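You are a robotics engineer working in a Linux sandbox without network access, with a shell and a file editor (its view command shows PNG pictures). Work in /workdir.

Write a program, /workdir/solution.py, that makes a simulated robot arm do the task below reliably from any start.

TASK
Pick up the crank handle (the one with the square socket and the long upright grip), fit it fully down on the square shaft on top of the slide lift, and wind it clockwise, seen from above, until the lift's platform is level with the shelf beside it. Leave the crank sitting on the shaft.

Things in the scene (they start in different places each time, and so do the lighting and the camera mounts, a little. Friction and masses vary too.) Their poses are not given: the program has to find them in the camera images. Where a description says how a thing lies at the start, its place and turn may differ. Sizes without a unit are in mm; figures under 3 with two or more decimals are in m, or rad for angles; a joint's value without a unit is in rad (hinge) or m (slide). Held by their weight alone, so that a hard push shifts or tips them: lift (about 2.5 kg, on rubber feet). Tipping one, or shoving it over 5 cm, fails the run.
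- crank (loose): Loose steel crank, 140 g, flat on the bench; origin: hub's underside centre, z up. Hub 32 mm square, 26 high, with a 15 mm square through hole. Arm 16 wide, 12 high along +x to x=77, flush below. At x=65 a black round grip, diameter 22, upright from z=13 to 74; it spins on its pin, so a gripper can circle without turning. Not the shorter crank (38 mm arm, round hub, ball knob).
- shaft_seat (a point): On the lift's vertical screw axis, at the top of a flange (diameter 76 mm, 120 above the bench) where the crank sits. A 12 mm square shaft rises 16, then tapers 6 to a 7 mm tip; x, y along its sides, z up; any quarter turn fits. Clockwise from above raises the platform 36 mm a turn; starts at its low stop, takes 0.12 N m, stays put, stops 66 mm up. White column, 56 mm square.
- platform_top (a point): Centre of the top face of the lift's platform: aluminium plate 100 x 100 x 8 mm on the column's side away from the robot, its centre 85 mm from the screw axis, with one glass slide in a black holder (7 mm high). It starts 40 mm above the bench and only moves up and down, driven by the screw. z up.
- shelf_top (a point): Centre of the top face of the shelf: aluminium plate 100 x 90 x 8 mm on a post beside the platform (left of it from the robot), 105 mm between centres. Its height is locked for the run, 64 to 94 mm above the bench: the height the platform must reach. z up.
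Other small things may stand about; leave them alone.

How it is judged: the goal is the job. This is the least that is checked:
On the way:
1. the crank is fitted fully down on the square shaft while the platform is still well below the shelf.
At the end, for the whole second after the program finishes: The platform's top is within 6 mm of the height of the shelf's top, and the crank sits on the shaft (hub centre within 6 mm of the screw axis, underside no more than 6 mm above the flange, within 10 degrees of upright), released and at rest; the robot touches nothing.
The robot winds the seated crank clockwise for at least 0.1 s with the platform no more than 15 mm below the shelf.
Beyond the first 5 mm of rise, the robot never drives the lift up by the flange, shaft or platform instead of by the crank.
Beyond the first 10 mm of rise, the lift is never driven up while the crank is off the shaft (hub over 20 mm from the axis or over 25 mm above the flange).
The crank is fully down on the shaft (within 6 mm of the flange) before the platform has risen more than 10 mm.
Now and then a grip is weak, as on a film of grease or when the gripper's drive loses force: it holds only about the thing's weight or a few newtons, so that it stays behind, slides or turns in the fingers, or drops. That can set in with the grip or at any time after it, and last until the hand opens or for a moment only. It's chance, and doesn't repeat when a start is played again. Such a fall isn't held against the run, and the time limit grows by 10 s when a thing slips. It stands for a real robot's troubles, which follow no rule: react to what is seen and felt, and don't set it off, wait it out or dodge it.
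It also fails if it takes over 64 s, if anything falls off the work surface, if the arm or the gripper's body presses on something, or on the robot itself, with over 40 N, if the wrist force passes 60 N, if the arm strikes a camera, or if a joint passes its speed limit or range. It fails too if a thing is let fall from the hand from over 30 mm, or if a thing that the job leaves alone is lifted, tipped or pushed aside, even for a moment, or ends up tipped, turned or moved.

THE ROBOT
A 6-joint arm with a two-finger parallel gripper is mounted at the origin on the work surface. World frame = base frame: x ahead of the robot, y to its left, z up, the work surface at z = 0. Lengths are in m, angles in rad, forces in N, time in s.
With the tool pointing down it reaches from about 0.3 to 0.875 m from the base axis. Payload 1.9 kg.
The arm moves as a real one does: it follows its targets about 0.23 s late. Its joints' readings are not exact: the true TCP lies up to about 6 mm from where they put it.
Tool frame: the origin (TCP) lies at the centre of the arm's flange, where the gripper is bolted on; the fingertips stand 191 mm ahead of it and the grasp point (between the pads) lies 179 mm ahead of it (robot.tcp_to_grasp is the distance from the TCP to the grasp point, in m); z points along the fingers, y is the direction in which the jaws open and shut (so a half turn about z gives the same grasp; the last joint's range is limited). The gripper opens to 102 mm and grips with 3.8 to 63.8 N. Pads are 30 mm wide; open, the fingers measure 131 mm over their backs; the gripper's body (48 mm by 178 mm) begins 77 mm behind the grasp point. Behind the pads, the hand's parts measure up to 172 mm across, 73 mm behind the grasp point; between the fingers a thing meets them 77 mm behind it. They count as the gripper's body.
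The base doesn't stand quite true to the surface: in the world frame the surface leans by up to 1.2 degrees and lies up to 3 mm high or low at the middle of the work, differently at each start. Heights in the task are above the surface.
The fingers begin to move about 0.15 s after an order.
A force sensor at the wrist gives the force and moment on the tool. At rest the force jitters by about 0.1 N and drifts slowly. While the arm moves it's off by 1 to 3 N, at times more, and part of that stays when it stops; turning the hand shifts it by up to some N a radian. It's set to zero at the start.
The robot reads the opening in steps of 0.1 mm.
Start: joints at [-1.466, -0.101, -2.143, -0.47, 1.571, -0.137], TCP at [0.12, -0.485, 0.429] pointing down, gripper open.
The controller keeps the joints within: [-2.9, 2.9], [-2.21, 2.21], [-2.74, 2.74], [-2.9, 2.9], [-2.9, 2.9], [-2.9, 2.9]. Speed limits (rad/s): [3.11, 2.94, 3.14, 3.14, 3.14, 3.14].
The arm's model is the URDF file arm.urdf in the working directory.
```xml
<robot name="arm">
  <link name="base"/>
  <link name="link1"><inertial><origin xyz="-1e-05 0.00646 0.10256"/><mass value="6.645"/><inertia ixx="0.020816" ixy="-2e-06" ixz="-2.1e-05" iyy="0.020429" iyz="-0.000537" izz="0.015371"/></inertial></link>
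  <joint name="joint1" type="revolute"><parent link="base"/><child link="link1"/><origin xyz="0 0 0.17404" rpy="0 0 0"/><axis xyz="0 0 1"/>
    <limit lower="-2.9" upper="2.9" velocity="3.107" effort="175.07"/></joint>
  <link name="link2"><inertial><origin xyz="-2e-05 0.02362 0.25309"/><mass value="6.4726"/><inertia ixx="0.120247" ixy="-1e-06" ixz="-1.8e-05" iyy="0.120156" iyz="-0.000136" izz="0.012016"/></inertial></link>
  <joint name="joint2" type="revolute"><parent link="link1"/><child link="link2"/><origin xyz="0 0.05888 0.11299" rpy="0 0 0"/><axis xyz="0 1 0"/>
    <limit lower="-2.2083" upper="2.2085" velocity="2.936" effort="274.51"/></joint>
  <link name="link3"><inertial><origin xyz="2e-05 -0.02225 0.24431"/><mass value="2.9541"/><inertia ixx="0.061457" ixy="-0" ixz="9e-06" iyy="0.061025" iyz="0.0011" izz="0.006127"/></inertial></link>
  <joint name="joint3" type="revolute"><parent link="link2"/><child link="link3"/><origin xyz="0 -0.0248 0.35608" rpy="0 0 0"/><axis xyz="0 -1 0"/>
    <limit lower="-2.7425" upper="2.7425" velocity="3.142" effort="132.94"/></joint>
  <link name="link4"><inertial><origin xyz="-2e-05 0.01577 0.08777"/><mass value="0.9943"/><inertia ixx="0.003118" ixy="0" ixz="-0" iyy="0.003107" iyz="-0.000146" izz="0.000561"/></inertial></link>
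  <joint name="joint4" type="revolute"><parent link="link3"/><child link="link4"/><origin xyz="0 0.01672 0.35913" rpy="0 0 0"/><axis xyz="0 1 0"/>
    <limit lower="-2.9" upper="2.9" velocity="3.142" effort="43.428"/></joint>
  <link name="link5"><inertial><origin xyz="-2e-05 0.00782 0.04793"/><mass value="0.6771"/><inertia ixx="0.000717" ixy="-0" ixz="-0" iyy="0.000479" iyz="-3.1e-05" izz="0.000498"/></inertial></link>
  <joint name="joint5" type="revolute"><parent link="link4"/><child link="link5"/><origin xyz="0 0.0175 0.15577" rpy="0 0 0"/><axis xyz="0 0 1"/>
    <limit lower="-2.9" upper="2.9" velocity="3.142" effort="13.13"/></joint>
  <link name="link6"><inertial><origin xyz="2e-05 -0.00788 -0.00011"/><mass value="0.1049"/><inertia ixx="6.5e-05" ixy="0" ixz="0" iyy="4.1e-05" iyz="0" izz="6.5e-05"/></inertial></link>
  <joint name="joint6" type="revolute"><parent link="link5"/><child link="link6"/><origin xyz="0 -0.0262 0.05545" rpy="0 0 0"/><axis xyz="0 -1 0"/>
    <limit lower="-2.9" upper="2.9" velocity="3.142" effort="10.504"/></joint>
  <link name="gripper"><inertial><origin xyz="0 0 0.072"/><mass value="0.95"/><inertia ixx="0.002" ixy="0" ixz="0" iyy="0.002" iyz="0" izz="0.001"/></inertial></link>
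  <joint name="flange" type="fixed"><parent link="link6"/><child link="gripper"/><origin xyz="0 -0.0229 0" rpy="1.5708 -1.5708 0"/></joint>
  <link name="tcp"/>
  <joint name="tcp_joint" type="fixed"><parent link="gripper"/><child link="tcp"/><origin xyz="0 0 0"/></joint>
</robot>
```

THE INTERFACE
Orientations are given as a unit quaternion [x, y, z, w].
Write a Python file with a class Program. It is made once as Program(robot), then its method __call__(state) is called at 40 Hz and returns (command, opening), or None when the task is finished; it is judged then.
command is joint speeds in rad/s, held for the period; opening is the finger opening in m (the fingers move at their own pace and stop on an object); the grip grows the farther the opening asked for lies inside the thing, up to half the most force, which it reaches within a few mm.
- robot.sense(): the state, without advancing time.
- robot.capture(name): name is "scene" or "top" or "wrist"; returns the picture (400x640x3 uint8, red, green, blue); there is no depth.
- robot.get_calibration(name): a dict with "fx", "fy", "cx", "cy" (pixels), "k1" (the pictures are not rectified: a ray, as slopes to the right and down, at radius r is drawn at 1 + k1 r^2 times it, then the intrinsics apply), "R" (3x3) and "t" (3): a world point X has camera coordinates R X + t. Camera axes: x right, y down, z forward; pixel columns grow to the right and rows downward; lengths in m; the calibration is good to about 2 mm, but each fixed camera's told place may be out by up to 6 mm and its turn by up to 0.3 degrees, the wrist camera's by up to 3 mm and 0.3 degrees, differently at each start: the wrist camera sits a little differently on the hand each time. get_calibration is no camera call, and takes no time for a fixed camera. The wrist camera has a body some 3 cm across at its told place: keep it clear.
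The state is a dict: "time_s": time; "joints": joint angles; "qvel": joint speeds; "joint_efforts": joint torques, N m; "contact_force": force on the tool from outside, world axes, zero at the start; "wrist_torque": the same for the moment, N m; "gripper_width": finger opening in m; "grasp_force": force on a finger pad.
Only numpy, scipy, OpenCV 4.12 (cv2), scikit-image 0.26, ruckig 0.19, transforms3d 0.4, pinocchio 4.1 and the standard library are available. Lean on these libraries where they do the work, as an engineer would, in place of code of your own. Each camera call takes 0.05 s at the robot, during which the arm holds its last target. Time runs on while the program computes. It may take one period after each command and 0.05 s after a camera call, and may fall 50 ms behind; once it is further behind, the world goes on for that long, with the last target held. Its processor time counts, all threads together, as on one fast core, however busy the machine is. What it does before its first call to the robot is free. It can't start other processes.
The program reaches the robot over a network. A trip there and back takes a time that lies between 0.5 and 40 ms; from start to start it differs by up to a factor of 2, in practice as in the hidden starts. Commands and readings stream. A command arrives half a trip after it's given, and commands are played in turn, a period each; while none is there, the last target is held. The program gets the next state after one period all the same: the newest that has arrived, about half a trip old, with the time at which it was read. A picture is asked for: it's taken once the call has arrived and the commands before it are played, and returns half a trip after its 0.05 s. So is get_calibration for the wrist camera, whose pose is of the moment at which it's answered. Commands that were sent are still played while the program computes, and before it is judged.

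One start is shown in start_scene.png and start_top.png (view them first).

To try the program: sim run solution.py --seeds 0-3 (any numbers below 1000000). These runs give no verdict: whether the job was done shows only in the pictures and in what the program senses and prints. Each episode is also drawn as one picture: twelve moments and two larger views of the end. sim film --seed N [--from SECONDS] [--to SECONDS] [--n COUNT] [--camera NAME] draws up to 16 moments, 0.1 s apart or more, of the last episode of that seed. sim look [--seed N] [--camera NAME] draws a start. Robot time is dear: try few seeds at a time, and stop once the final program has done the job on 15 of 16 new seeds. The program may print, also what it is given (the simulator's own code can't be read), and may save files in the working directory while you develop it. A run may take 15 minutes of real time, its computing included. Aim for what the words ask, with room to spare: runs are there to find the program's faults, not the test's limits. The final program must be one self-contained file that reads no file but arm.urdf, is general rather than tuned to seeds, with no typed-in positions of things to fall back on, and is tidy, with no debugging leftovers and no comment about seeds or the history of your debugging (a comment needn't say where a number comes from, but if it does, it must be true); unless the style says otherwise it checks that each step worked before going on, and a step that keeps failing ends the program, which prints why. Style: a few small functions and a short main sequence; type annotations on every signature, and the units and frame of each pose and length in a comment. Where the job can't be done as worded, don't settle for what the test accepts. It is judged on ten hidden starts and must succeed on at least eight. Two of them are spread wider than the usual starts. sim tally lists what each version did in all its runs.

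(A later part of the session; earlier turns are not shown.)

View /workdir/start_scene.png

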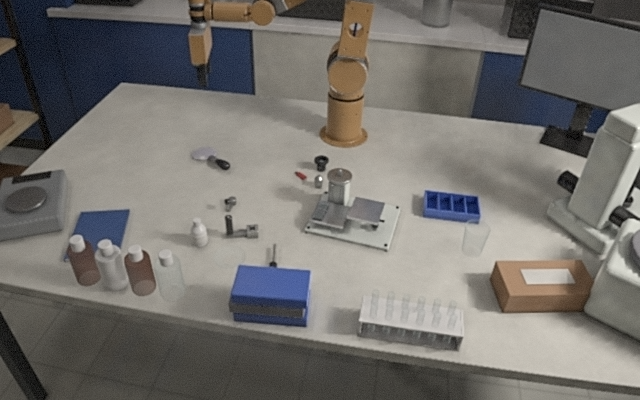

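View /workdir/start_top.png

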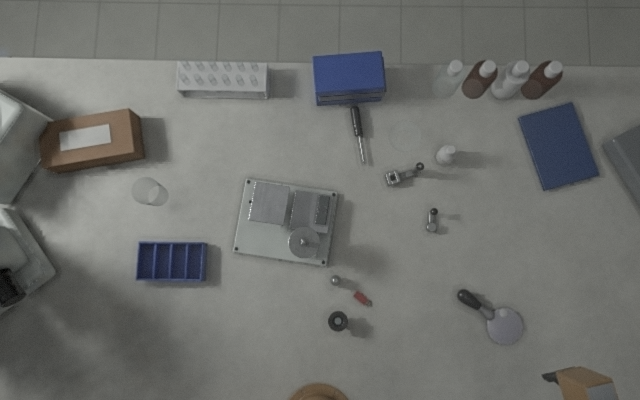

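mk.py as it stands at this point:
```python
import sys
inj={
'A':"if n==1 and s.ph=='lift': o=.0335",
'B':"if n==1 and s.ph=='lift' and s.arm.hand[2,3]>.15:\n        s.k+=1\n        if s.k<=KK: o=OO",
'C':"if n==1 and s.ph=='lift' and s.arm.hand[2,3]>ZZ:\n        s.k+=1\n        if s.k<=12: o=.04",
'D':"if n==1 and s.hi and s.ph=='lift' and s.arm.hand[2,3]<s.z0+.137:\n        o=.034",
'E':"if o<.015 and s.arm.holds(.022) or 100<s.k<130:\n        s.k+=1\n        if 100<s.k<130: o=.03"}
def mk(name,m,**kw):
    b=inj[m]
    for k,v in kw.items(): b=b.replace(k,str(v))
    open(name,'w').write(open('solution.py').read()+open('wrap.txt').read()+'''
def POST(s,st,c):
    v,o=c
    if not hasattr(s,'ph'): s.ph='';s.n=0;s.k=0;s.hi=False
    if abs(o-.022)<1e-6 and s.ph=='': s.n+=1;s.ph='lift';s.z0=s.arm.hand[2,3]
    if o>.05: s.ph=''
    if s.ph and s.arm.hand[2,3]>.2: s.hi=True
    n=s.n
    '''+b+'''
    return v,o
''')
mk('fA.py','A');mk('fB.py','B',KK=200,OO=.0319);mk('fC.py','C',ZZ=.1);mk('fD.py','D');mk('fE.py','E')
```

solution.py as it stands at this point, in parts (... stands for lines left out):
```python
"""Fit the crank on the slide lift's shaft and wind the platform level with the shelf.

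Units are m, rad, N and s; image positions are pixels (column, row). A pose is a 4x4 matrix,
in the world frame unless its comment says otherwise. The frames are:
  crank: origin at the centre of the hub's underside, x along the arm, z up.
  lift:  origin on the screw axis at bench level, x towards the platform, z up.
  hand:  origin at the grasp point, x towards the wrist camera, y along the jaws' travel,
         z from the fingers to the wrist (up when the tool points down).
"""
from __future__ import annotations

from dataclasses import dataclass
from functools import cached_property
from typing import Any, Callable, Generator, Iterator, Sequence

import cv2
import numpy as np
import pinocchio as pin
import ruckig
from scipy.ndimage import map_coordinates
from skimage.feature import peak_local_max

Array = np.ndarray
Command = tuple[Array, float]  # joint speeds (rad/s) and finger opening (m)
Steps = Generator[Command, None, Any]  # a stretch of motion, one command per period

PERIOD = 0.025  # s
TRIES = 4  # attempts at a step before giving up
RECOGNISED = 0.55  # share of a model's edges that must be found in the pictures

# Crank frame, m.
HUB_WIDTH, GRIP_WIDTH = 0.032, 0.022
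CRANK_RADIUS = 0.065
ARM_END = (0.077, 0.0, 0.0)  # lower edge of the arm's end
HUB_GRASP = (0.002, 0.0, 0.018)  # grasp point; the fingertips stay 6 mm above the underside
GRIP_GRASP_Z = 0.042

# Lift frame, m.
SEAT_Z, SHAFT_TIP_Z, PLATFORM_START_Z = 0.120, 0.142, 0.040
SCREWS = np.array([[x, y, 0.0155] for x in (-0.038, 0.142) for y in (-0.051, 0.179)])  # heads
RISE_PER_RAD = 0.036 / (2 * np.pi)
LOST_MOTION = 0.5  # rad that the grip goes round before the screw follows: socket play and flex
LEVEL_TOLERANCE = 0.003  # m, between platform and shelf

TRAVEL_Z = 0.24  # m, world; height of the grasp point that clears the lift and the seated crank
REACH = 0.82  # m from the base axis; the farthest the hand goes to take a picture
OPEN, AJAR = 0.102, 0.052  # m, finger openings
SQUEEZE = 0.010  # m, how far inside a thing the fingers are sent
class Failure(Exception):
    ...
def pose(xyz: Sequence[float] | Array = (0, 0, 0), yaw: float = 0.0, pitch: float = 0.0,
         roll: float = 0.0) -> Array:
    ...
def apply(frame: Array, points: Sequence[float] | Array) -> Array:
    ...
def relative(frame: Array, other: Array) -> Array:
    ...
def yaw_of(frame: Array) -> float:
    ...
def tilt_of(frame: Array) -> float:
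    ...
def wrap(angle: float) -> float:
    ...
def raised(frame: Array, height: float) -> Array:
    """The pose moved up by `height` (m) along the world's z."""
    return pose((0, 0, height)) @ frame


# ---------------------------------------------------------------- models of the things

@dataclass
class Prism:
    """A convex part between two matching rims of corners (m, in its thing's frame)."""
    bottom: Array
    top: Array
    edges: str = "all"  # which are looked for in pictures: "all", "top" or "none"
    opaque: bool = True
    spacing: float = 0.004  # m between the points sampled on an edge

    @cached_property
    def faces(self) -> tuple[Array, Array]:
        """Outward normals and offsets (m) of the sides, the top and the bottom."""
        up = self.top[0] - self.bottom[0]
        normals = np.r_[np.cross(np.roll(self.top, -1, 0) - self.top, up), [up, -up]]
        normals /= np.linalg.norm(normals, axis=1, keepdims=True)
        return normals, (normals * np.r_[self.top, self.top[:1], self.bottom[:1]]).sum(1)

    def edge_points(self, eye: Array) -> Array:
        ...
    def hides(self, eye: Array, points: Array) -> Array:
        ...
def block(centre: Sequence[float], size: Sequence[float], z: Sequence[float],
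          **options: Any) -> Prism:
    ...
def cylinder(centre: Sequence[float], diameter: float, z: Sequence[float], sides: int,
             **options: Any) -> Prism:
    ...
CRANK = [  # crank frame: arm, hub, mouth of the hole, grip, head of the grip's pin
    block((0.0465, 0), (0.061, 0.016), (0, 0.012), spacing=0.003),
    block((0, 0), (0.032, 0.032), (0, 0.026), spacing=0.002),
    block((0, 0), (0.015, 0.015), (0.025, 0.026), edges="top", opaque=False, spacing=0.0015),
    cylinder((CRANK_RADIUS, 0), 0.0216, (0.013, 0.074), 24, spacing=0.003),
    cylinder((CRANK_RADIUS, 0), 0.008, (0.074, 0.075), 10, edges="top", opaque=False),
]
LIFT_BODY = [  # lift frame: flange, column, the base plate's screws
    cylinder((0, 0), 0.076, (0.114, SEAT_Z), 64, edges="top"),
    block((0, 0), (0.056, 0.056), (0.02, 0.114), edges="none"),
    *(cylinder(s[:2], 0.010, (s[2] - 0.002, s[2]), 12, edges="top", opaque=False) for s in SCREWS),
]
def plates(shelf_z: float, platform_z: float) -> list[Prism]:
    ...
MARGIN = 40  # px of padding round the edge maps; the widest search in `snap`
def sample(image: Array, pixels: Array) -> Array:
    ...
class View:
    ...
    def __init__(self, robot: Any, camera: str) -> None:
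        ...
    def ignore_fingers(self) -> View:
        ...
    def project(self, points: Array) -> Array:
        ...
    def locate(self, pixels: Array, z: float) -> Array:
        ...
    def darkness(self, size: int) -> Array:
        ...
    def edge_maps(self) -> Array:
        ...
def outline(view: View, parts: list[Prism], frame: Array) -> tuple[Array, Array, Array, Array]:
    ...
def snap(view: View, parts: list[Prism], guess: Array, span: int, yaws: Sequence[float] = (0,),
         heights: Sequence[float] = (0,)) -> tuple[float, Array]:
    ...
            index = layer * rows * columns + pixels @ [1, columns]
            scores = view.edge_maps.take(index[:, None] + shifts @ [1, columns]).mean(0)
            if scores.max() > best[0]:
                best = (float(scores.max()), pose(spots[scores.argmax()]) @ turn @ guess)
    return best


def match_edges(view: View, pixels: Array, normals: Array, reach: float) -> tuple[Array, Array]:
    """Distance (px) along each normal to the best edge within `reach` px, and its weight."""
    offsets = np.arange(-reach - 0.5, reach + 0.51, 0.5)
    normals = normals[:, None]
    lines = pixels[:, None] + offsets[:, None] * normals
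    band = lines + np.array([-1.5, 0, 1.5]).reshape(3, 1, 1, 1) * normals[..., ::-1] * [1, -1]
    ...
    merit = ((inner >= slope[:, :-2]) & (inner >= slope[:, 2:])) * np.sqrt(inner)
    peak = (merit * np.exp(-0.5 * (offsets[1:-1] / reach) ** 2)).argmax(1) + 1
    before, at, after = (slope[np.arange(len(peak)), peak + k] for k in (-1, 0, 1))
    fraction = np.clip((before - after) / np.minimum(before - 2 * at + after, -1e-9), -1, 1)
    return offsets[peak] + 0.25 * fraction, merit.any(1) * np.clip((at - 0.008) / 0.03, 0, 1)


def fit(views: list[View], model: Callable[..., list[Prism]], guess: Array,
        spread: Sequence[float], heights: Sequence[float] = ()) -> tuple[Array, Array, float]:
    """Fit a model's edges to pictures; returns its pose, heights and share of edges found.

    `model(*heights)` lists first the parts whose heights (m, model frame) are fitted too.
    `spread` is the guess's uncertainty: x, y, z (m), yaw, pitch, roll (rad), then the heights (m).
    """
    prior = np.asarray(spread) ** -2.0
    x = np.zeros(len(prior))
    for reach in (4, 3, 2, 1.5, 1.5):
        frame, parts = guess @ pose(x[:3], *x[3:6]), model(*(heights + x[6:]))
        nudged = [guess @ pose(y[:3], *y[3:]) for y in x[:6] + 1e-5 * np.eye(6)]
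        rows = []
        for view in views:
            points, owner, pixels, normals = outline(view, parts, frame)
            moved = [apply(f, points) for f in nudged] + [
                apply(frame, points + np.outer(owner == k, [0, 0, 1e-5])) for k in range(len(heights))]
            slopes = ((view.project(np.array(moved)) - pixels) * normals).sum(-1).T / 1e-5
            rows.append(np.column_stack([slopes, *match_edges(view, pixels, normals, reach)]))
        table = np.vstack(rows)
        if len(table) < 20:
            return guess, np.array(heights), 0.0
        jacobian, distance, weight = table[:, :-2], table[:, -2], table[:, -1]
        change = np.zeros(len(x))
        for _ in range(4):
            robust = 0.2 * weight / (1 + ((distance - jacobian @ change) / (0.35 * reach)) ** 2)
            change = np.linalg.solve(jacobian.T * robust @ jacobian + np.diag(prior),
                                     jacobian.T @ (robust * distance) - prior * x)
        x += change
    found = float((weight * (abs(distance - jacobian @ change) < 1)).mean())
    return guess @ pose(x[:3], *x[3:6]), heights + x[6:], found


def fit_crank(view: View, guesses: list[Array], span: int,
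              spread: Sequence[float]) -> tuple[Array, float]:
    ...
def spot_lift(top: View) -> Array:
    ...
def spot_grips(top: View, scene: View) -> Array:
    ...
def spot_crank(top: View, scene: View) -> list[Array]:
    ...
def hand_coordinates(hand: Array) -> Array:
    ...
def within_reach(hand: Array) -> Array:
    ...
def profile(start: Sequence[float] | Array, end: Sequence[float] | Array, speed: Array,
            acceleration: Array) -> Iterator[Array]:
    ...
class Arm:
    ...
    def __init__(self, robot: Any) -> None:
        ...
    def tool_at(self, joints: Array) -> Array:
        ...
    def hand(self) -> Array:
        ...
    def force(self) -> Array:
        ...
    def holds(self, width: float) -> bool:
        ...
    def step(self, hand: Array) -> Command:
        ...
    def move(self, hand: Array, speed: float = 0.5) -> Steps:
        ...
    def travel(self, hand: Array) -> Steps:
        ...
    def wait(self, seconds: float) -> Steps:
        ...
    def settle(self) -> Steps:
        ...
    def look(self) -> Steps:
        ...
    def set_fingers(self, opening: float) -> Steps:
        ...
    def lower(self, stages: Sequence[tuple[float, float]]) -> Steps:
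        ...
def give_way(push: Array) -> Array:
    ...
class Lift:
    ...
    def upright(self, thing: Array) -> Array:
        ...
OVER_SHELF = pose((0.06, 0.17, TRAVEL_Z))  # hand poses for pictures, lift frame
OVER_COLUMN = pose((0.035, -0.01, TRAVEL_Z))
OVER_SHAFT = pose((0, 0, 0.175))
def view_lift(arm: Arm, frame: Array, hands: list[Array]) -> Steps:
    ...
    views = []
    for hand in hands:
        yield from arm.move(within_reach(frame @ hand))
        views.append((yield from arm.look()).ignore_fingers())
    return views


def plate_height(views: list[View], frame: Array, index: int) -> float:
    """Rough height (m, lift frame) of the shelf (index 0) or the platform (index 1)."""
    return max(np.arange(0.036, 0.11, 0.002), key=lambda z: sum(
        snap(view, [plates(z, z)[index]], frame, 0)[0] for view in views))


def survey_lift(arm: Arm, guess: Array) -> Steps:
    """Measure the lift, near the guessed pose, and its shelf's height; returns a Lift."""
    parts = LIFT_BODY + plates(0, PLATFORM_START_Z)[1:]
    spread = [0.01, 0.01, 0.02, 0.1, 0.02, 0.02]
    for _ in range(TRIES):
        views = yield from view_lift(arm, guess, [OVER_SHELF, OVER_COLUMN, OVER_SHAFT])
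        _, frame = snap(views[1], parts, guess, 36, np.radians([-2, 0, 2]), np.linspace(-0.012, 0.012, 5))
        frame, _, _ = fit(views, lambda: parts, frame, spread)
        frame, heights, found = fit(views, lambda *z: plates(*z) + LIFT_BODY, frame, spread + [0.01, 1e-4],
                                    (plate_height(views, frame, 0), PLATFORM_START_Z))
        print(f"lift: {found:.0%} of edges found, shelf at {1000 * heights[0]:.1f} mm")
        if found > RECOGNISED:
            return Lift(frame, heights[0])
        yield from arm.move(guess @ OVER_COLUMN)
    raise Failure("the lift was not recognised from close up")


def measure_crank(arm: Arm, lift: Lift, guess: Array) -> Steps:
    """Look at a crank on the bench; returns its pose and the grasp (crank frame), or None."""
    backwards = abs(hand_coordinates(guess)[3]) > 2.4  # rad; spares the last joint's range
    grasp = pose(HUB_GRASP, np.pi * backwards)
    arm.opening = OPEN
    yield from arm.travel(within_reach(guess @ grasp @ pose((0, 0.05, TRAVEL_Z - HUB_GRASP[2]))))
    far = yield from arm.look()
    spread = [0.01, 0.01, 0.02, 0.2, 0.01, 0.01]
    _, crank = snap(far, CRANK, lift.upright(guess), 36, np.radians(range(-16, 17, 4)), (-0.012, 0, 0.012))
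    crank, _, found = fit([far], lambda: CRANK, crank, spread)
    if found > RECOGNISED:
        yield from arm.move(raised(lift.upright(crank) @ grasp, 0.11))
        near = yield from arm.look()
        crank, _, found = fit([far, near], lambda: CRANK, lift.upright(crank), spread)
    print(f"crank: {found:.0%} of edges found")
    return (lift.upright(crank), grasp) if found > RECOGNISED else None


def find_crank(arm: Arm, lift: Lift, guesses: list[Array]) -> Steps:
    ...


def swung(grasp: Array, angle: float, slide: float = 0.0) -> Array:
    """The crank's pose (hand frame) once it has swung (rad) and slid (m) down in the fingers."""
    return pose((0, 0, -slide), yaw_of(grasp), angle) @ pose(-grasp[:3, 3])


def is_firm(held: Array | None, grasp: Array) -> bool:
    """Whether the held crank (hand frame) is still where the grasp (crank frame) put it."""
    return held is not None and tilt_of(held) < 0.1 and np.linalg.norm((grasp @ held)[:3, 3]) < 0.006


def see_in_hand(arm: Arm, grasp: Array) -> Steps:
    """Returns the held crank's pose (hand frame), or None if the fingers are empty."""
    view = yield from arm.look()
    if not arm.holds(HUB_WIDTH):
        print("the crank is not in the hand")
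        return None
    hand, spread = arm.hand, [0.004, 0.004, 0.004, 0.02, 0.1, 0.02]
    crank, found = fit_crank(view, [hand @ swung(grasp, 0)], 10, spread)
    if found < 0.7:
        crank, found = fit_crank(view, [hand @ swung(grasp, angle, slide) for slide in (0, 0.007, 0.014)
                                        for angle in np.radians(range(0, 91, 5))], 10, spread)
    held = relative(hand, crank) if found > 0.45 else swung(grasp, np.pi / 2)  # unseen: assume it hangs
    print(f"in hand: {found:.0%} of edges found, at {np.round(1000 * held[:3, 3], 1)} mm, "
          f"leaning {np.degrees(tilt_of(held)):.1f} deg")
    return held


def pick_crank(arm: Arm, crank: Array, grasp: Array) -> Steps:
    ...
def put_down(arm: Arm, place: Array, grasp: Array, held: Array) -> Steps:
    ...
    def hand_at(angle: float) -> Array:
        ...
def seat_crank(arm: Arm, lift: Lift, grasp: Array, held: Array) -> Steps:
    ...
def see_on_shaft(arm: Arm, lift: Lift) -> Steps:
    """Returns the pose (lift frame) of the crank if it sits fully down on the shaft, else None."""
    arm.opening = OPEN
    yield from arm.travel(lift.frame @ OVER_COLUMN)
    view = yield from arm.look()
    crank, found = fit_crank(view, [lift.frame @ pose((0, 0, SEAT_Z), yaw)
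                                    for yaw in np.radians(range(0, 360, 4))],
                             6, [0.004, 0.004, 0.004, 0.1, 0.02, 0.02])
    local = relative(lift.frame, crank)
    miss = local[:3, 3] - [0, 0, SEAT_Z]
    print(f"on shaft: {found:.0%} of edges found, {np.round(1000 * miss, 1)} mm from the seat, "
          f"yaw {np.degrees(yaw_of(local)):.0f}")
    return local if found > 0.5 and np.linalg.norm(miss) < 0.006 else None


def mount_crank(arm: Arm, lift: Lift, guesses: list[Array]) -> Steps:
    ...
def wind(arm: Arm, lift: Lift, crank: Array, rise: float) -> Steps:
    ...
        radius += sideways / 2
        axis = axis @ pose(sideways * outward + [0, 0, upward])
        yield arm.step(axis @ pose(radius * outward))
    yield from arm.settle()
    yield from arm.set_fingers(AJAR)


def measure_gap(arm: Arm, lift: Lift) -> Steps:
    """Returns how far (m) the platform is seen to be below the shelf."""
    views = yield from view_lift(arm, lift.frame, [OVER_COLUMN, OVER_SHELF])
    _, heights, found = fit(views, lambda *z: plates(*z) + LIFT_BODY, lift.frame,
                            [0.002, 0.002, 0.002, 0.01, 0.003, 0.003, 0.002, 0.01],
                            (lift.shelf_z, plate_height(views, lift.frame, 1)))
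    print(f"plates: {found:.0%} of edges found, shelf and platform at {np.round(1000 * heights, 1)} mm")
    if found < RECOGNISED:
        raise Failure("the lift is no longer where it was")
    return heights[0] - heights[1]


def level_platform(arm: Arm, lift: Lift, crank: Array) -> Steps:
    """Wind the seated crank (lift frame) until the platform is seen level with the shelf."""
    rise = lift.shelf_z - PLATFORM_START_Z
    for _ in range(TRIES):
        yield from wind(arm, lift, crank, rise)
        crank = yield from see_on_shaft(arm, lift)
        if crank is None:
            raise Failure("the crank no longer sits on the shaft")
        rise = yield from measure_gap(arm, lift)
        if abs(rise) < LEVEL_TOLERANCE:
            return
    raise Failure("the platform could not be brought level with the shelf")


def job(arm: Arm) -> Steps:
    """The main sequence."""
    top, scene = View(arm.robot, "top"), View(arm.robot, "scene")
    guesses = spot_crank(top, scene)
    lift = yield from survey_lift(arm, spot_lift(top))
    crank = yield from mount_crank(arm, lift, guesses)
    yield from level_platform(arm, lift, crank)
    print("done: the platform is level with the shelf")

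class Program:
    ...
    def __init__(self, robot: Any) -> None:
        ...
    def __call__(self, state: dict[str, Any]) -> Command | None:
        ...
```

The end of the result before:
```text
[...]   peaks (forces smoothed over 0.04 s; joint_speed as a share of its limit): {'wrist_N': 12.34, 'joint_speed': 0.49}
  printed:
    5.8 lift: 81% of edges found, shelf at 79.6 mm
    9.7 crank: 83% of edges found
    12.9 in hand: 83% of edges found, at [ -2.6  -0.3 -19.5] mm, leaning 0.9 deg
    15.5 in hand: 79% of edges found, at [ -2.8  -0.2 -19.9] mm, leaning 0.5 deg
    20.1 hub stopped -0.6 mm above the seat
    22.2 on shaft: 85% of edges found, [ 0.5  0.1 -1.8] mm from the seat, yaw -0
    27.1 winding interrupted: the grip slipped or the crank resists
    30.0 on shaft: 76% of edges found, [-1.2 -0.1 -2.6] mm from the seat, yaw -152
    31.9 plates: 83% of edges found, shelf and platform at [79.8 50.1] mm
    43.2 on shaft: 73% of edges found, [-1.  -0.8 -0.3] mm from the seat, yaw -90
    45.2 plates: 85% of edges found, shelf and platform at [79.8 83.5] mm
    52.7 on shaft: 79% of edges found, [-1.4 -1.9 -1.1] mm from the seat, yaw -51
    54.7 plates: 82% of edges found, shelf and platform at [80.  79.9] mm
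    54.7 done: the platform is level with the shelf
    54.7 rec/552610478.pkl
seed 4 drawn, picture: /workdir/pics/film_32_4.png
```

```bash
cd /workdir; python3 - <<'E'
s=open('solution.py').read()
def rep(a,b):
    global s
    assert s.count(a)==1,a
    s=s.replace(a,b)
def sect(a,b,new):
    global s
    i=s.index(a);j=s.index(b,i);s=s[:i]+new+s[j:]
sect("def wind(","def measure_gap",'''def wind(arm: Arm, lift: Lift, start: float, end: float) -> Steps:
    """Take the grip and circle the crank between two yaws (rad, lift frame), then let go.

    Returns whether the turn was completed.
    """
    beyond = end + np.copysign(LOST_MOTION, end - start)  # coming back from there unloads the crank
    limits = np.array([1.3]), np.array([2.5])  # rad/s, rad/s^2
    axis, radius = lift.frame @ pose((0, 0, SEAT_Z + GRIP_GRASP_Z)), CRANK_RADIUS
    arm.opening = AJAR
    yield from arm.travel(axis @ pose((radius * np.cos(start), radius * np.sin(start), 0)))
    yield from arm.settle()
    zero, completed = arm.force, True
    yield from arm.set_fingers(GRIP_WIDTH - SQUEEZE)
    for (angle,) in [*profile([start], [beyond], *limits), *profile([beyond], [end], *limits)]:
        push = (arm.force - zero) @ axis[:3, :3]  # N, lift frame
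        if not arm.holds(GRIP_WIDTH) or np.linalg.norm(push) > 18:
            print("winding interrupted: the grip slipped or the crank resists")
            completed = False
            break
        outward = np.array([np.cos(angle), np.sin(angle), 0])
        sideways, upward = give_way(np.array([push @ outward, push[2]]))
        radius += sideways / 2
        axis = axis @ pose(sideways * outward + [0, 0, upward])
        yield arm.step(axis @ pose(radius * outward))
    yield from arm.settle()
    yield from arm.set_fingers(AJAR)
    return completed


''')
sect("def level_platform","def job",'''def level_platform(arm: Arm, lift: Lift, crank: Array) -> Steps:
    """Wind the seated crank (lift frame) until the platform is seen level with the shelf."""
    goal = yaw_of(crank) - (lift.shelf_z - PLATFORM_START_Z) / RISE_PER_RAD  # rad; clockwise raises
    for _ in range(TRIES):
        completed = yield from wind(arm, lift, yaw_of(crank), goal)
        crank = yield from see_on_shaft(arm, lift)
        if crank is None:
            raise Failure("the crank no longer sits on the shaft")
        gap = yield from measure_gap(arm, lift)
        if abs(gap) < LEVEL_TOLERANCE:
            return
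        seen_goal = yaw_of(crank) - gap / RISE_PER_RAD
        # After a slip the crank is anywhere in its play, so the gap only counts the turns left.
        goal = seen_goal if completed else seen_goal + wrap(goal - seen_goal)
    raise Failure("the platform could not be brought level with the shelf")


''')
open('solution.py','w').write(s)
E
cat >> mk.py <<'E'
open('fB.py','w').write(open('solution.py').read()+open('wrap.txt').read()+'''
_pick=pick_crank
def pick_crank(arm,crank,grasp):
    if hasattr(arm,'once'): return (yield from _pick(arm,crank,grasp))
    arm.once=1;arm.opening=AJAR
    H=crank@pose(np.add(HUB_GRASP,[0,0,.004]),pitch=-.85)@pose(yaw=yaw_of(grasp))
    yield from arm.move(raised(H,.11));yield from arm.move(H,.2);yield from arm.settle();yield from arm.set_fingers(.022)
    yield from arm.move(raised(H,.12));yield from arm.move(raised(crank@grasp,.15))
    return swung(grasp,0)
''')
mk('fC.py','C',ZZ=.15)
E
python3 mk.py; sim run fB.py --seeds 4,11;  sim run fC.py --seeds 4,9,10,11
```

```text
seed 4: stopped at 12.07 s: the arm or the gripper's body pressed on something with over 40 N (arm forearm on table_c0) (12.07 s, 0.61 s of it while the program computed)
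  peaks (forces smoothed over 0.04 s; joint_speed as a share of its limit): {'wrist_N': 1.7, 'joint_speed': 0.56}
  printed:
    5.8 lift: 83% of edges found, shelf at 79.7 mm
    9.7 crank: 83% of edges found
seed 11: ran (53.99 s, 1.19 s of it while the program computed)
  peaks (forces smoothed over 0.04 s; joint_speed as a share of its limit): {'wrist_N': 9.5, 'joint_speed': 0.5}
  printed:
    5.8 lift: 82% of edges found, shelf at 67.4 mm
    9.6 crank: 67% of edges found
    16.9 in hand: 78% of edges found, at [18.7 -1.2 -5.9] mm, leaning 66.1 deg
    27.1 crank: 71% of edges found
    30.4 in hand: 88% of edges found, at [  2.   -1.3 -15.7] mm, leaning 0.7 deg
    33.0 in hand: 83% of edges found, at [  2.1  -1.5 -18.1] mm, leaning 3.1 deg
    37.5 hub stopped 0.0 mm above the seat
    39.7 on shaft: 80% of edges found, [ 0.7 -0.4 -0.4] mm from the seat, yaw 179
    50.5 on shaft: 77% of edges found, [0.4 0.5 0.9] mm from the seat, yaw -96
    52.4 plates: 86% of edges found, shelf and platform at [67.5 67.3] mm
    52.4 done: the platform is level with the shelf
    52.4 rec/759785092.pkl
seed 4 drawn, picture: /workdir/pics/film_34_4.png
seed 11 drawn, picture: /workdir/pics/film_34_11.png
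2 run
seed 4: ran (26.78 s, 1.14 s of it while the program computed)
  peaks (forces smoothed over 0.04 s; joint_speed as a share of its limit): {'wrist_N': 3.4, 'joint_speed': 0.63}
  printed:
    5.8 lift: 82% of edges found, shelf at 79.6 mm
    9.6 crank: 82% of edges found
    12.8 in hand: 80% of edges found, at [ -2.3  -0.3 -19.4] mm, leaning 0.5 deg
    15.4 the crank is not in the hand
    16.4 on shaft: 21% of edges found, [-1.2 -4.9 -0.5] mm from the seat, yaw -19
    21.5 crank: 34% of edges found
    23.7 crank: 24% of edges found
    25.2 crank: 29% of edges found
    25.2 stopped: no crank stands upright on the bench
    25.2 rec/847106097.pkl
seed 9: ran (28.02 s, 1.3 s of it while the program computed)
  peaks (forces smoothed over 0.04 s; joint_speed as a share of its limit): {'wrist_N': 2.78, 'joint_speed': 0.64}
  printed:
    6.2 lift: 81% of edges found, shelf at 83.9 mm
    10.5 crank: 72% of edges found
    13.7 in hand: 77% of edges found, at [ -2.3  -1.6 -19.1] mm, leaning 0.1 deg
    16.8 the crank is not in the hand
    17.9 on shaft: 21% of edges found, [ 4.8 -0.3 -0.8] mm from the seat, yaw 24
    23.8 crank: 26% of edges found
    25.2 crank: 34% of edges found
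    26.5 crank: 41% of edges found
    26.5 stopped: no crank stands upright on the bench
    26.5 rec/851271045.pkl
seed 10: ran (26.81 s, 1.22 s of it while the program computed)
  peaks (forces smoothed over 0.04 s; joint_speed as a share of its limit): {'wrist_N': 2.94, 'joint_speed': 0.47}
  printed:
    6.0 lift: 83% of edges found, shelf at 76.2 mm
    10.1 crank: 85% of edges found
    13.4 in hand: 80% of edges found, at [ -2.    1.4 -18.8] mm, leaning 0.5 deg
    16.1 the crank is not in the hand
    17.1 on shaft: 29% of edges found, [-2.8 -2.   1.2] mm from the seat, yaw 90
    22.6 crank: 31% of edges found
    23.1 crank: 36% of edges found
    25.3 crank: 38% of edges found
    25.3 stopped: no crank stands upright on the bench
    25.3 rec/842280248.pkl
seed 11: ran (26.43 s, 1.07 s of it while the program computed)
  peaks (forces smoothed over 0.04 s; joint_speed as a share of its limit): {'wrist_N': 2.86, 'joint_speed': 0.45}
  printed:
    5.8 lift: 83% of edges found, shelf at 67.6 mm
    9.7 crank: 69% of edges found
    13.0 in hand: 83% of edges found, at [  1.2  -1.4 -18.4] mm, leaning 0.7 deg
    15.6 the crank is not in the hand
    16.6 on shaft: 26% of edges found, [1.4 1.3 0.9] mm from the seat, yaw 103
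    22.5 crank: 26% of edges found
    23.8 crank: 32% of edges found
    25.0 crank: 28% of edges found
    25.0 stopped: no crank stands upright on the bench
    25.0 rec/847246989.pkl
seed 4 drawn, picture: /workdir/pics/film_38_4.png
seed 9 drawn, picture: /workdir/pics/film_38_9.png
seed 10 drawn, picture: /workdir/pics/film_38_10.png
seed 11 drawn, picture: /workdir/pics/film_38_11.png
4 run
```

```bash
cd /workdir; python3 -c "
import cv2,numpy as np,pickle
r=[]
for n in (847106097,851271045,842280248,847246989):
  P=pickle.load(open(f'rec/{n}.pkl','rb'))['pics'];t=[p for p in P if p[1]=='top'][1][2];s=[p for p in P if p[1]=='scene'][1][2]
  r.append(np.hstack([t[80:330,200:560],s[110:360,120:480]])[...,::-1])
cv2.imwrite('m.png',cv2.resize(np.vstack([np.hstack(r[:2]),np.hstack(r[2:])]),None,fx=1.4,fy=1.4,interpolation=cv2.INTER_CUBIC))"; sim film --seed 11 --from 0 --to 1 --n 2 >/dev/null
```

View /workdir/m.png

View /workdir/pics/film_34_4.png

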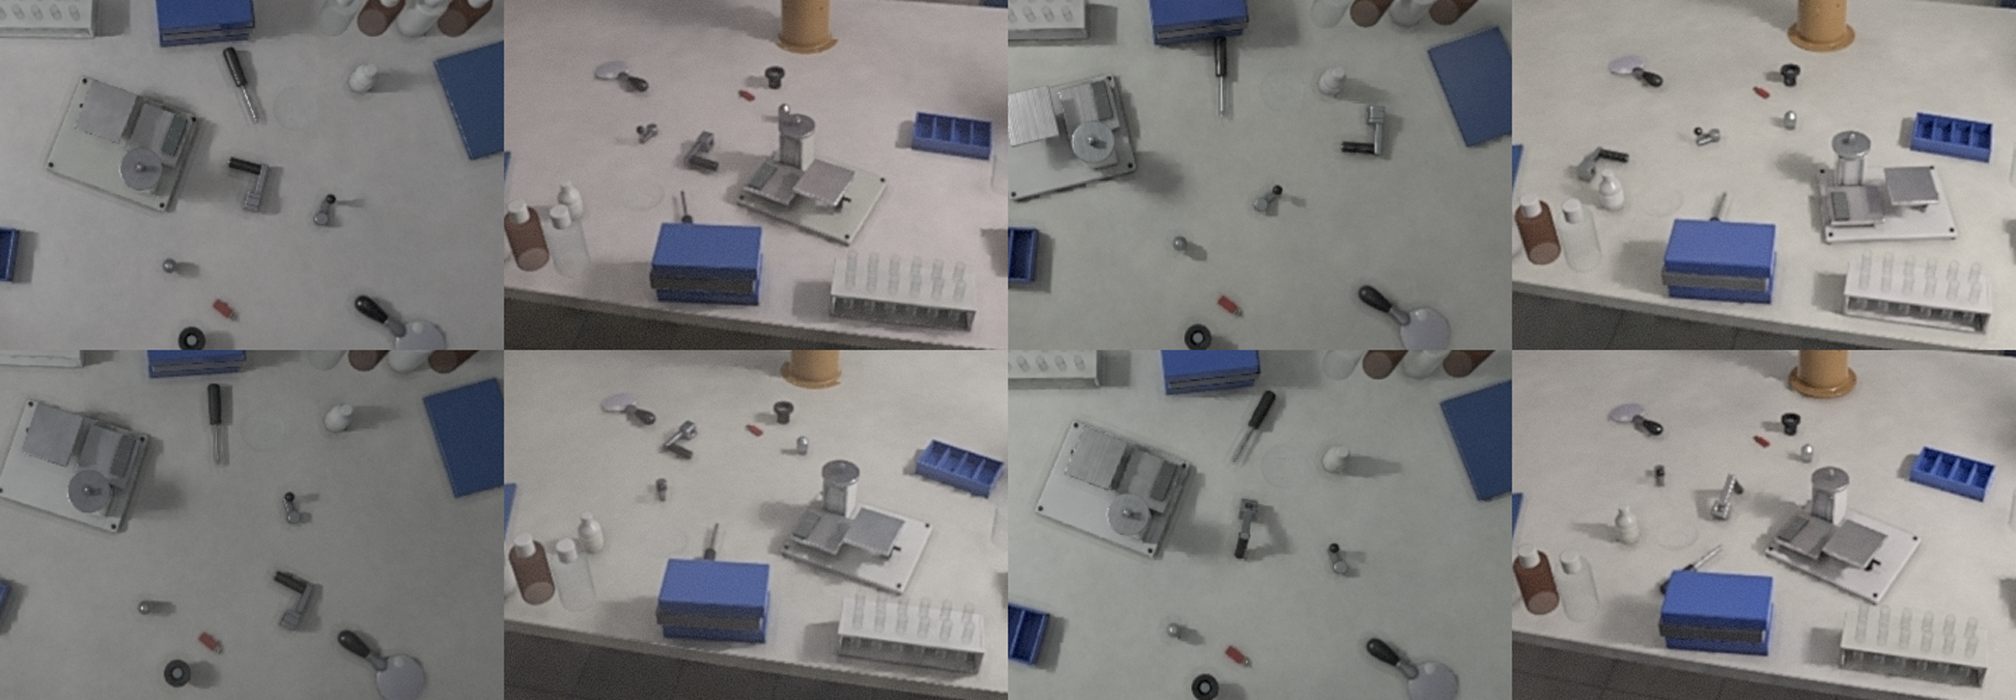

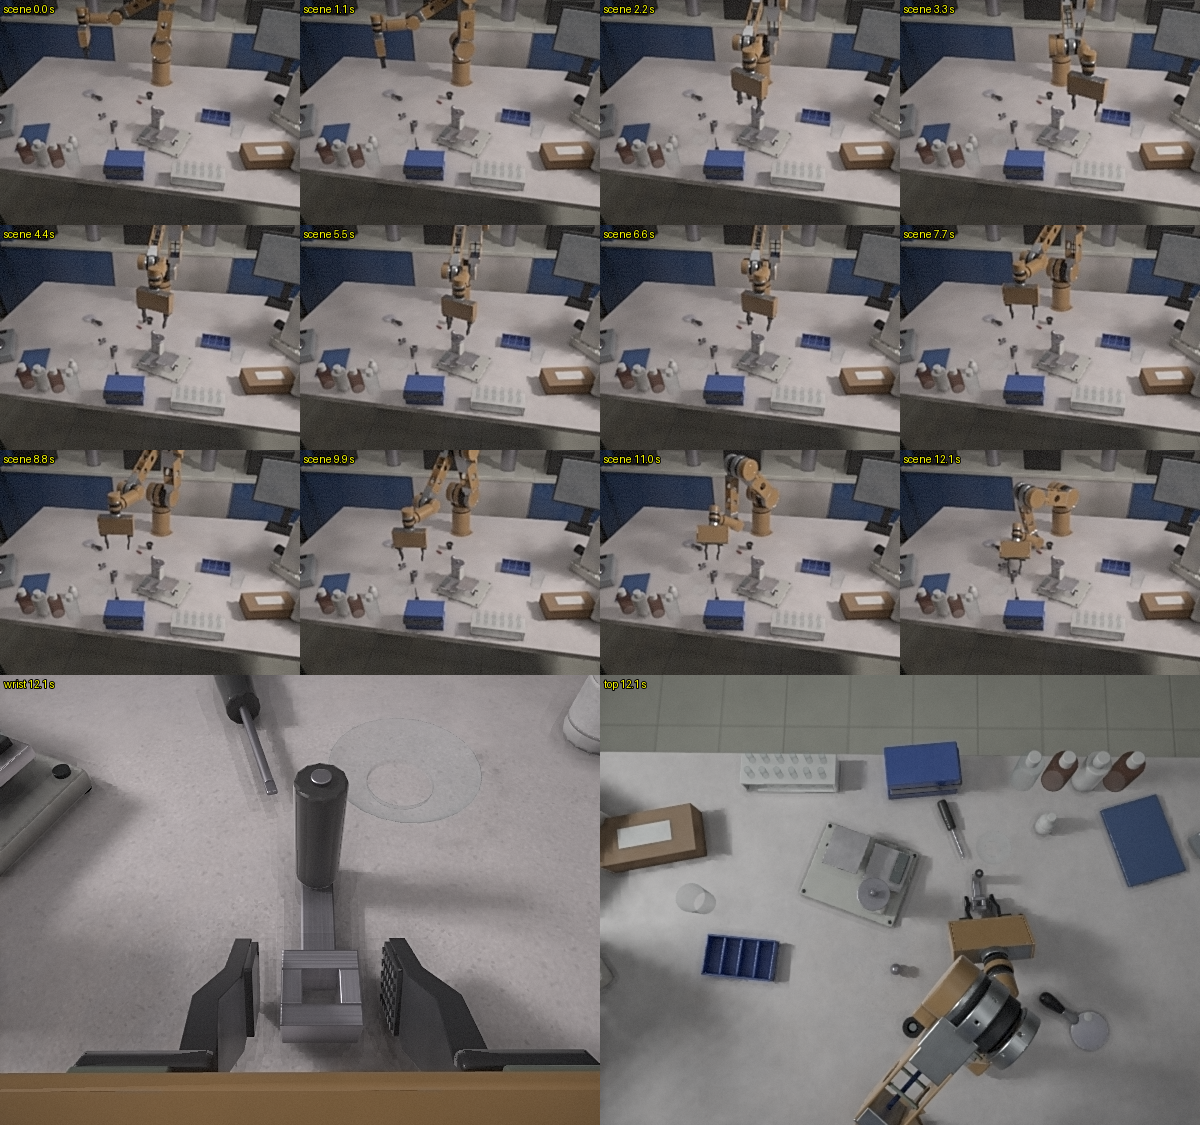

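```bash
cd /workdir; python3 - <<'E'
import re
s=open('solution.py').read()
def rep(a,b):
    global s
    assert s.count(a)==1,a
    s=s.replace(a,b)
rep("Iterator, Sequence\n","Iterator, Sequence, TypeVar\n")
rep("Steps = Generator[Command, None, Any]  # a stretch of motion, one command per period","Result = TypeVar(\"Result\")\nSteps = Generator[Command, None, Result]  # yields one command per period, then returns a result")
T=dict(look='View',lower='Array | None',view_lift='list[View]',survey_lift='Lift',measure_crank='tuple[Array, Array] | None',find_crank='tuple[Array, Array]',see_in_hand='Array | None',pick_crank='Array | None',seat_crank='Array | None',see_on_shaft='Array | None',mount_crank='Array',wind='bool',measure_gap='float')
s=re.sub(r"def (\w+)\((.*)\) -> Steps:",lambda m:f"def {m[1]}({m[2]}) -> Steps[{T.get(m[1],'None')}]:",s)
rep("GRIP_GRASP_Z = 0.042","GRIP_GRASP_Z = 0.046  # the fingertips stay above the hub")
rep("RECOGNISED = 0.55","RECOGNISED = 0.5")
rep("found > 0.45","found > RECOGNISED");rep("found > 0.5 and","found > RECOGNISED and")
rep('''    print(f"in hand: {found:.0%} of edges found, at {np.round(1000 * held[:3, 3], 1)} mm, "
          f"leaning {np.degrees(tilt_of(held)):.1f} deg")
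''','''    print(f"in hand: {found:.0%} of edges found, leaning {np.degrees(tilt_of(held)):.0f} degrees")
''')
rep('''    miss = local[:3, 3] - [0, 0, SEAT_Z]
    print(f"on shaft: {found:.0%} of edges found, {np.round(1000 * miss, 1)} mm from the seat, "
          f"yaw {np.degrees(yaw_of(local)):.0f}")
''','''    miss = np.linalg.norm(local[:3, 3] - [0, 0, SEAT_Z])
    print(f"on shaft: {found:.0%} of edges found, {1000 * miss:.1f} mm from the seat")
''')
rep("np.linalg.norm(miss) < 0.006","miss < 0.006")
rep('''    held = relative(hand, crank) if found > RECOGNISED else swung(grasp, np.pi / 2)  # unseen: assume it hangs
''','''    # A crank that is felt but not seen is taken to hang straight down.
    held = relative(hand, crank) if found > RECOGNISED else swung(grasp, np.pi / 2)
''')
rep("RISE_PER_RAD = 0.036 / (2 * np.pi)\n","RISE_PER_RAD = 0.036 / (2 * np.pi)  # of the platform, for a clockwise turn\n")
rep("  hand:  origin","  hand:  origin") 
open('solution.py','w').write(s)
E
python3 -m pyflakes solution.py 2>&1|head; awk 'length>110' solution.py; wc -l solution.py; python3 -c "
import pickle,glob,numpy as np
for f in sorted(glob.glob('old/*')+glob.glob('rec/*')):
  L=pickle.load(open(f,'rb'))['log'];g=L[:,11];print(f,((g>.5)&(g<25)).sum(),end='; ')"
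sim run solution.py --seeds 100-107
```

```text
816 solution.py
old/9755530978.pkl 1; old/9759944122.pkl 7; old/9930089329.pkl 1; old/9935528920.pkl 0; old/9937791562.pkl 1; old/9941167271.pkl 0; old/9991819875.pkl 1; old/9992892897.pkl 0; old/9994858476.pkl 0; old/9995643777.pkl 13; rec/241755344.pkl 0; rec/304694142.pkl 194; rec/378214404.pkl 1; rec/552610478.pkl 31; rec/759785092.pkl 95; rec/842280248.pkl 0; rec/847106097.pkl 0; rec/847246989.pkl 0; rec/851271045.pkl 0; seed 100: ran (41.18 s, 1.43 s of it while the program computed)
  peaks (forces smoothed over 0.04 s; joint_speed as a share of its limit): {'wrist_N': 9.97, 'joint_speed': 0.64}
  printed:
    lift: 81% of edges found, shelf at 91.5 mm
    crank: 87% of edges found
    in hand: 68% of edges found, leaning 0 degrees
    in hand: 82% of edges found, leaning 0 degrees
    hub stopped -0.5 mm above the seat
    on shaft: 82% of edges found, 1.8 mm from the seat
    on shaft: 81% of edges found, 2.0 mm from the seat
    plates: 81% of edges found, shelf and platform at [92.  90.5] mm
    done: the platform is level with the shelf
seed 101: ran (37.27 s, 1.38 s of it while the program computed)
  peaks (forces smoothed over 0.04 s; joint_speed as a share of its limit): {'wrist_N': 9.7, 'joint_speed': 0.51}
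  printed:
    lift: 76% of edges found, shelf at 69.1 mm
    crank: 77% of edges found
    in hand: 63% of edges found, leaning 1 degrees
    in hand: 85% of edges found, leaning 1 degrees
    hub stopped 0.3 mm above the seat
    on shaft: 86% of edges found, 1.2 mm from the seat
    on shaft: 76% of edges found, 2.8 mm from the seat
    plates: 75% of edges found, shelf and platform at [68.8 67.1] mm
    done: the platform is level with the shelf
seed 102: ran (39.43 s, 1.18 s of it while the program computed)
  peaks (forces smoothed over 0.04 s; joint_speed as a share of its limit): {'wrist_N': 12.8, 'joint_speed': 0.39}
  printed:
    lift: 79% of edges found, shelf at 81.4 mm
    crank: 76% of edges found
    in hand: 66% of edges found, leaning 1 degrees
    in hand: 83% of edges found, leaning 0 degrees
    hub stopped 0.4 mm above the seat
    on shaft: 84% of edges found, 1.5 mm from the seat
    on shaft: 80% of edges found, 1.4 mm from the seat
    plates: 77% of edges found, shelf and platform at [81.5 80.1] mm
    done: the platform is level with the shelf
seed 103: ran (40.04 s, 1.0 s of it while the program computed)
  peaks (forces smoothed over 0.04 s; joint_speed as a share of its limit): {'wrist_N': 8.17, 'joint_speed': 0.64}
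  printed:
    lift: 84% of edges found, shelf at 86.3 mm
    crank: 77% of edges found
    in hand: 70% of edges found, leaning 1 degrees
    in hand: 76% of edges found, leaning 1 degrees
    hub stopped -1.4 mm above the seat
    on shaft: 79% of edges found, 2.3 mm from the seat
    on shaft: 72% of edges found, 1.3 mm from the seat
    plates: 86% of edges found, shelf and platform at [86.4 84.9] mm
    done: the platform is level with the shelf
seed 104: ran (37.58 s, 1.58 s of it while the program computed)
  peaks (forces smoothed over 0.04 s; joint_speed as a share of its limit): {'wrist_N': 9.53, 'joint_speed': 0.37}
  printed:
    lift: 77% of edges found, shelf at 72.5 mm
    crank: 78% of edges found
    in hand: 89% of edges found, leaning 1 degrees
    in hand: 91% of edges found, leaning 1 degrees
    hub stopped 1.2 mm above the seat
    on shaft: 79% of edges found, 1.2 mm from the seat
    on shaft: 85% of edges found, 1.7 mm from the seat
    plates: 81% of edges found, shelf and platform at [72.9 71.4] mm
    done: the platform is level with the shelf
seed 105: ran (45.04 s, 1.64 s of it while the program computed)
  peaks (forces smoothed over 0.04 s; joint_speed as a share of its limit): {'wrist_N': 17.65, 'joint_speed': 0.39}
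  printed:
    lift: 76% of edges found, shelf at 72.4 mm
    crank: 79% of edges found
    in hand: 81% of edges found, leaning 1 degrees
    in hand: 93% of edges found, leaning 1 degrees
    hub stopped 0.5 mm above the seat
    on shaft: 83% of edges found, 1.7 mm from the seat
    winding interrupted: the grip slipped or the crank resists
    on shaft: 75% of edges found, 1.6 mm from the seat
    plates: 78% of edges found, shelf and platform at [72.3 39. ] mm
    on shaft: 81% of edges found, 3.1 mm from the seat
    plates: 79% of edges found, shelf and platform at [72.5 70.1] mm
    done: the platform is level with the shelf
seed 106: ran (39.94 s, 1.05 s of it while the program computed)
  peaks (forces smoothed over 0.04 s; joint_speed as a share of its limit): {'wrist_N': 8.26, 'joint_speed': 0.63}
  printed:
    lift: 76% of edges found, shelf at 88.5 mm
    crank: 81% of edges found
    in hand: 76% of edges found, leaning 1 degrees
    in hand: 73% of edges found, leaning 1 degrees
    hub stopped -0.1 mm above the seat
    on shaft: 82% of edges found, 1.3 mm from the seat
    on shaft: 71% of edges found, 2.1 mm from the seat
    plates: 81% of edges found, shelf and platform at [88.1 86.4] mm
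    done: the platform is level with the shelf
seed 107: ran (37.38 s, 1.02 s of it while the program computed)
  peaks (forces smoothed over 0.04 s; joint_speed as a share of its limit): {'wrist_N': 12.09, 'joint_speed': 0.54}
  printed:
    lift: 81% of edges found, shelf at 75.7 mm
    crank: 70% of edges found
    in hand: 71% of edges found, leaning 1 degrees
    in hand: 82% of edges found, leaning 0 degrees
    hub stopped -0.6 mm above the seat
    on shaft: 83% of edges found, 1.8 mm from the seat
    on shaft: 83% of edges found, 1.6 mm from the seat
    plates: 80% of edges found, shelf and platform at [75.7 75.1] mm
    done: the platform is level with the shelf
seed 100 drawn, picture: /workdir/pics/film_46_100.png
seed 101 drawn, picture: /workdir/pics/film_46_101.png
seed 102 drawn, picture: /workdir/pics/film_46_102.png
seed 103 drawn, picture: /workdir/pics/film_46_103.png
seed 104 drawn, picture: /workdir/pics/film_46_104.png
seed 105 drawn, picture: /workdir/pics/film_46_105.png
seed 106 drawn, picture: /workdir/pics/film_46_106.png
seed 107 drawn, picture: /workdir/pics/film_46_107.png
8 run
```

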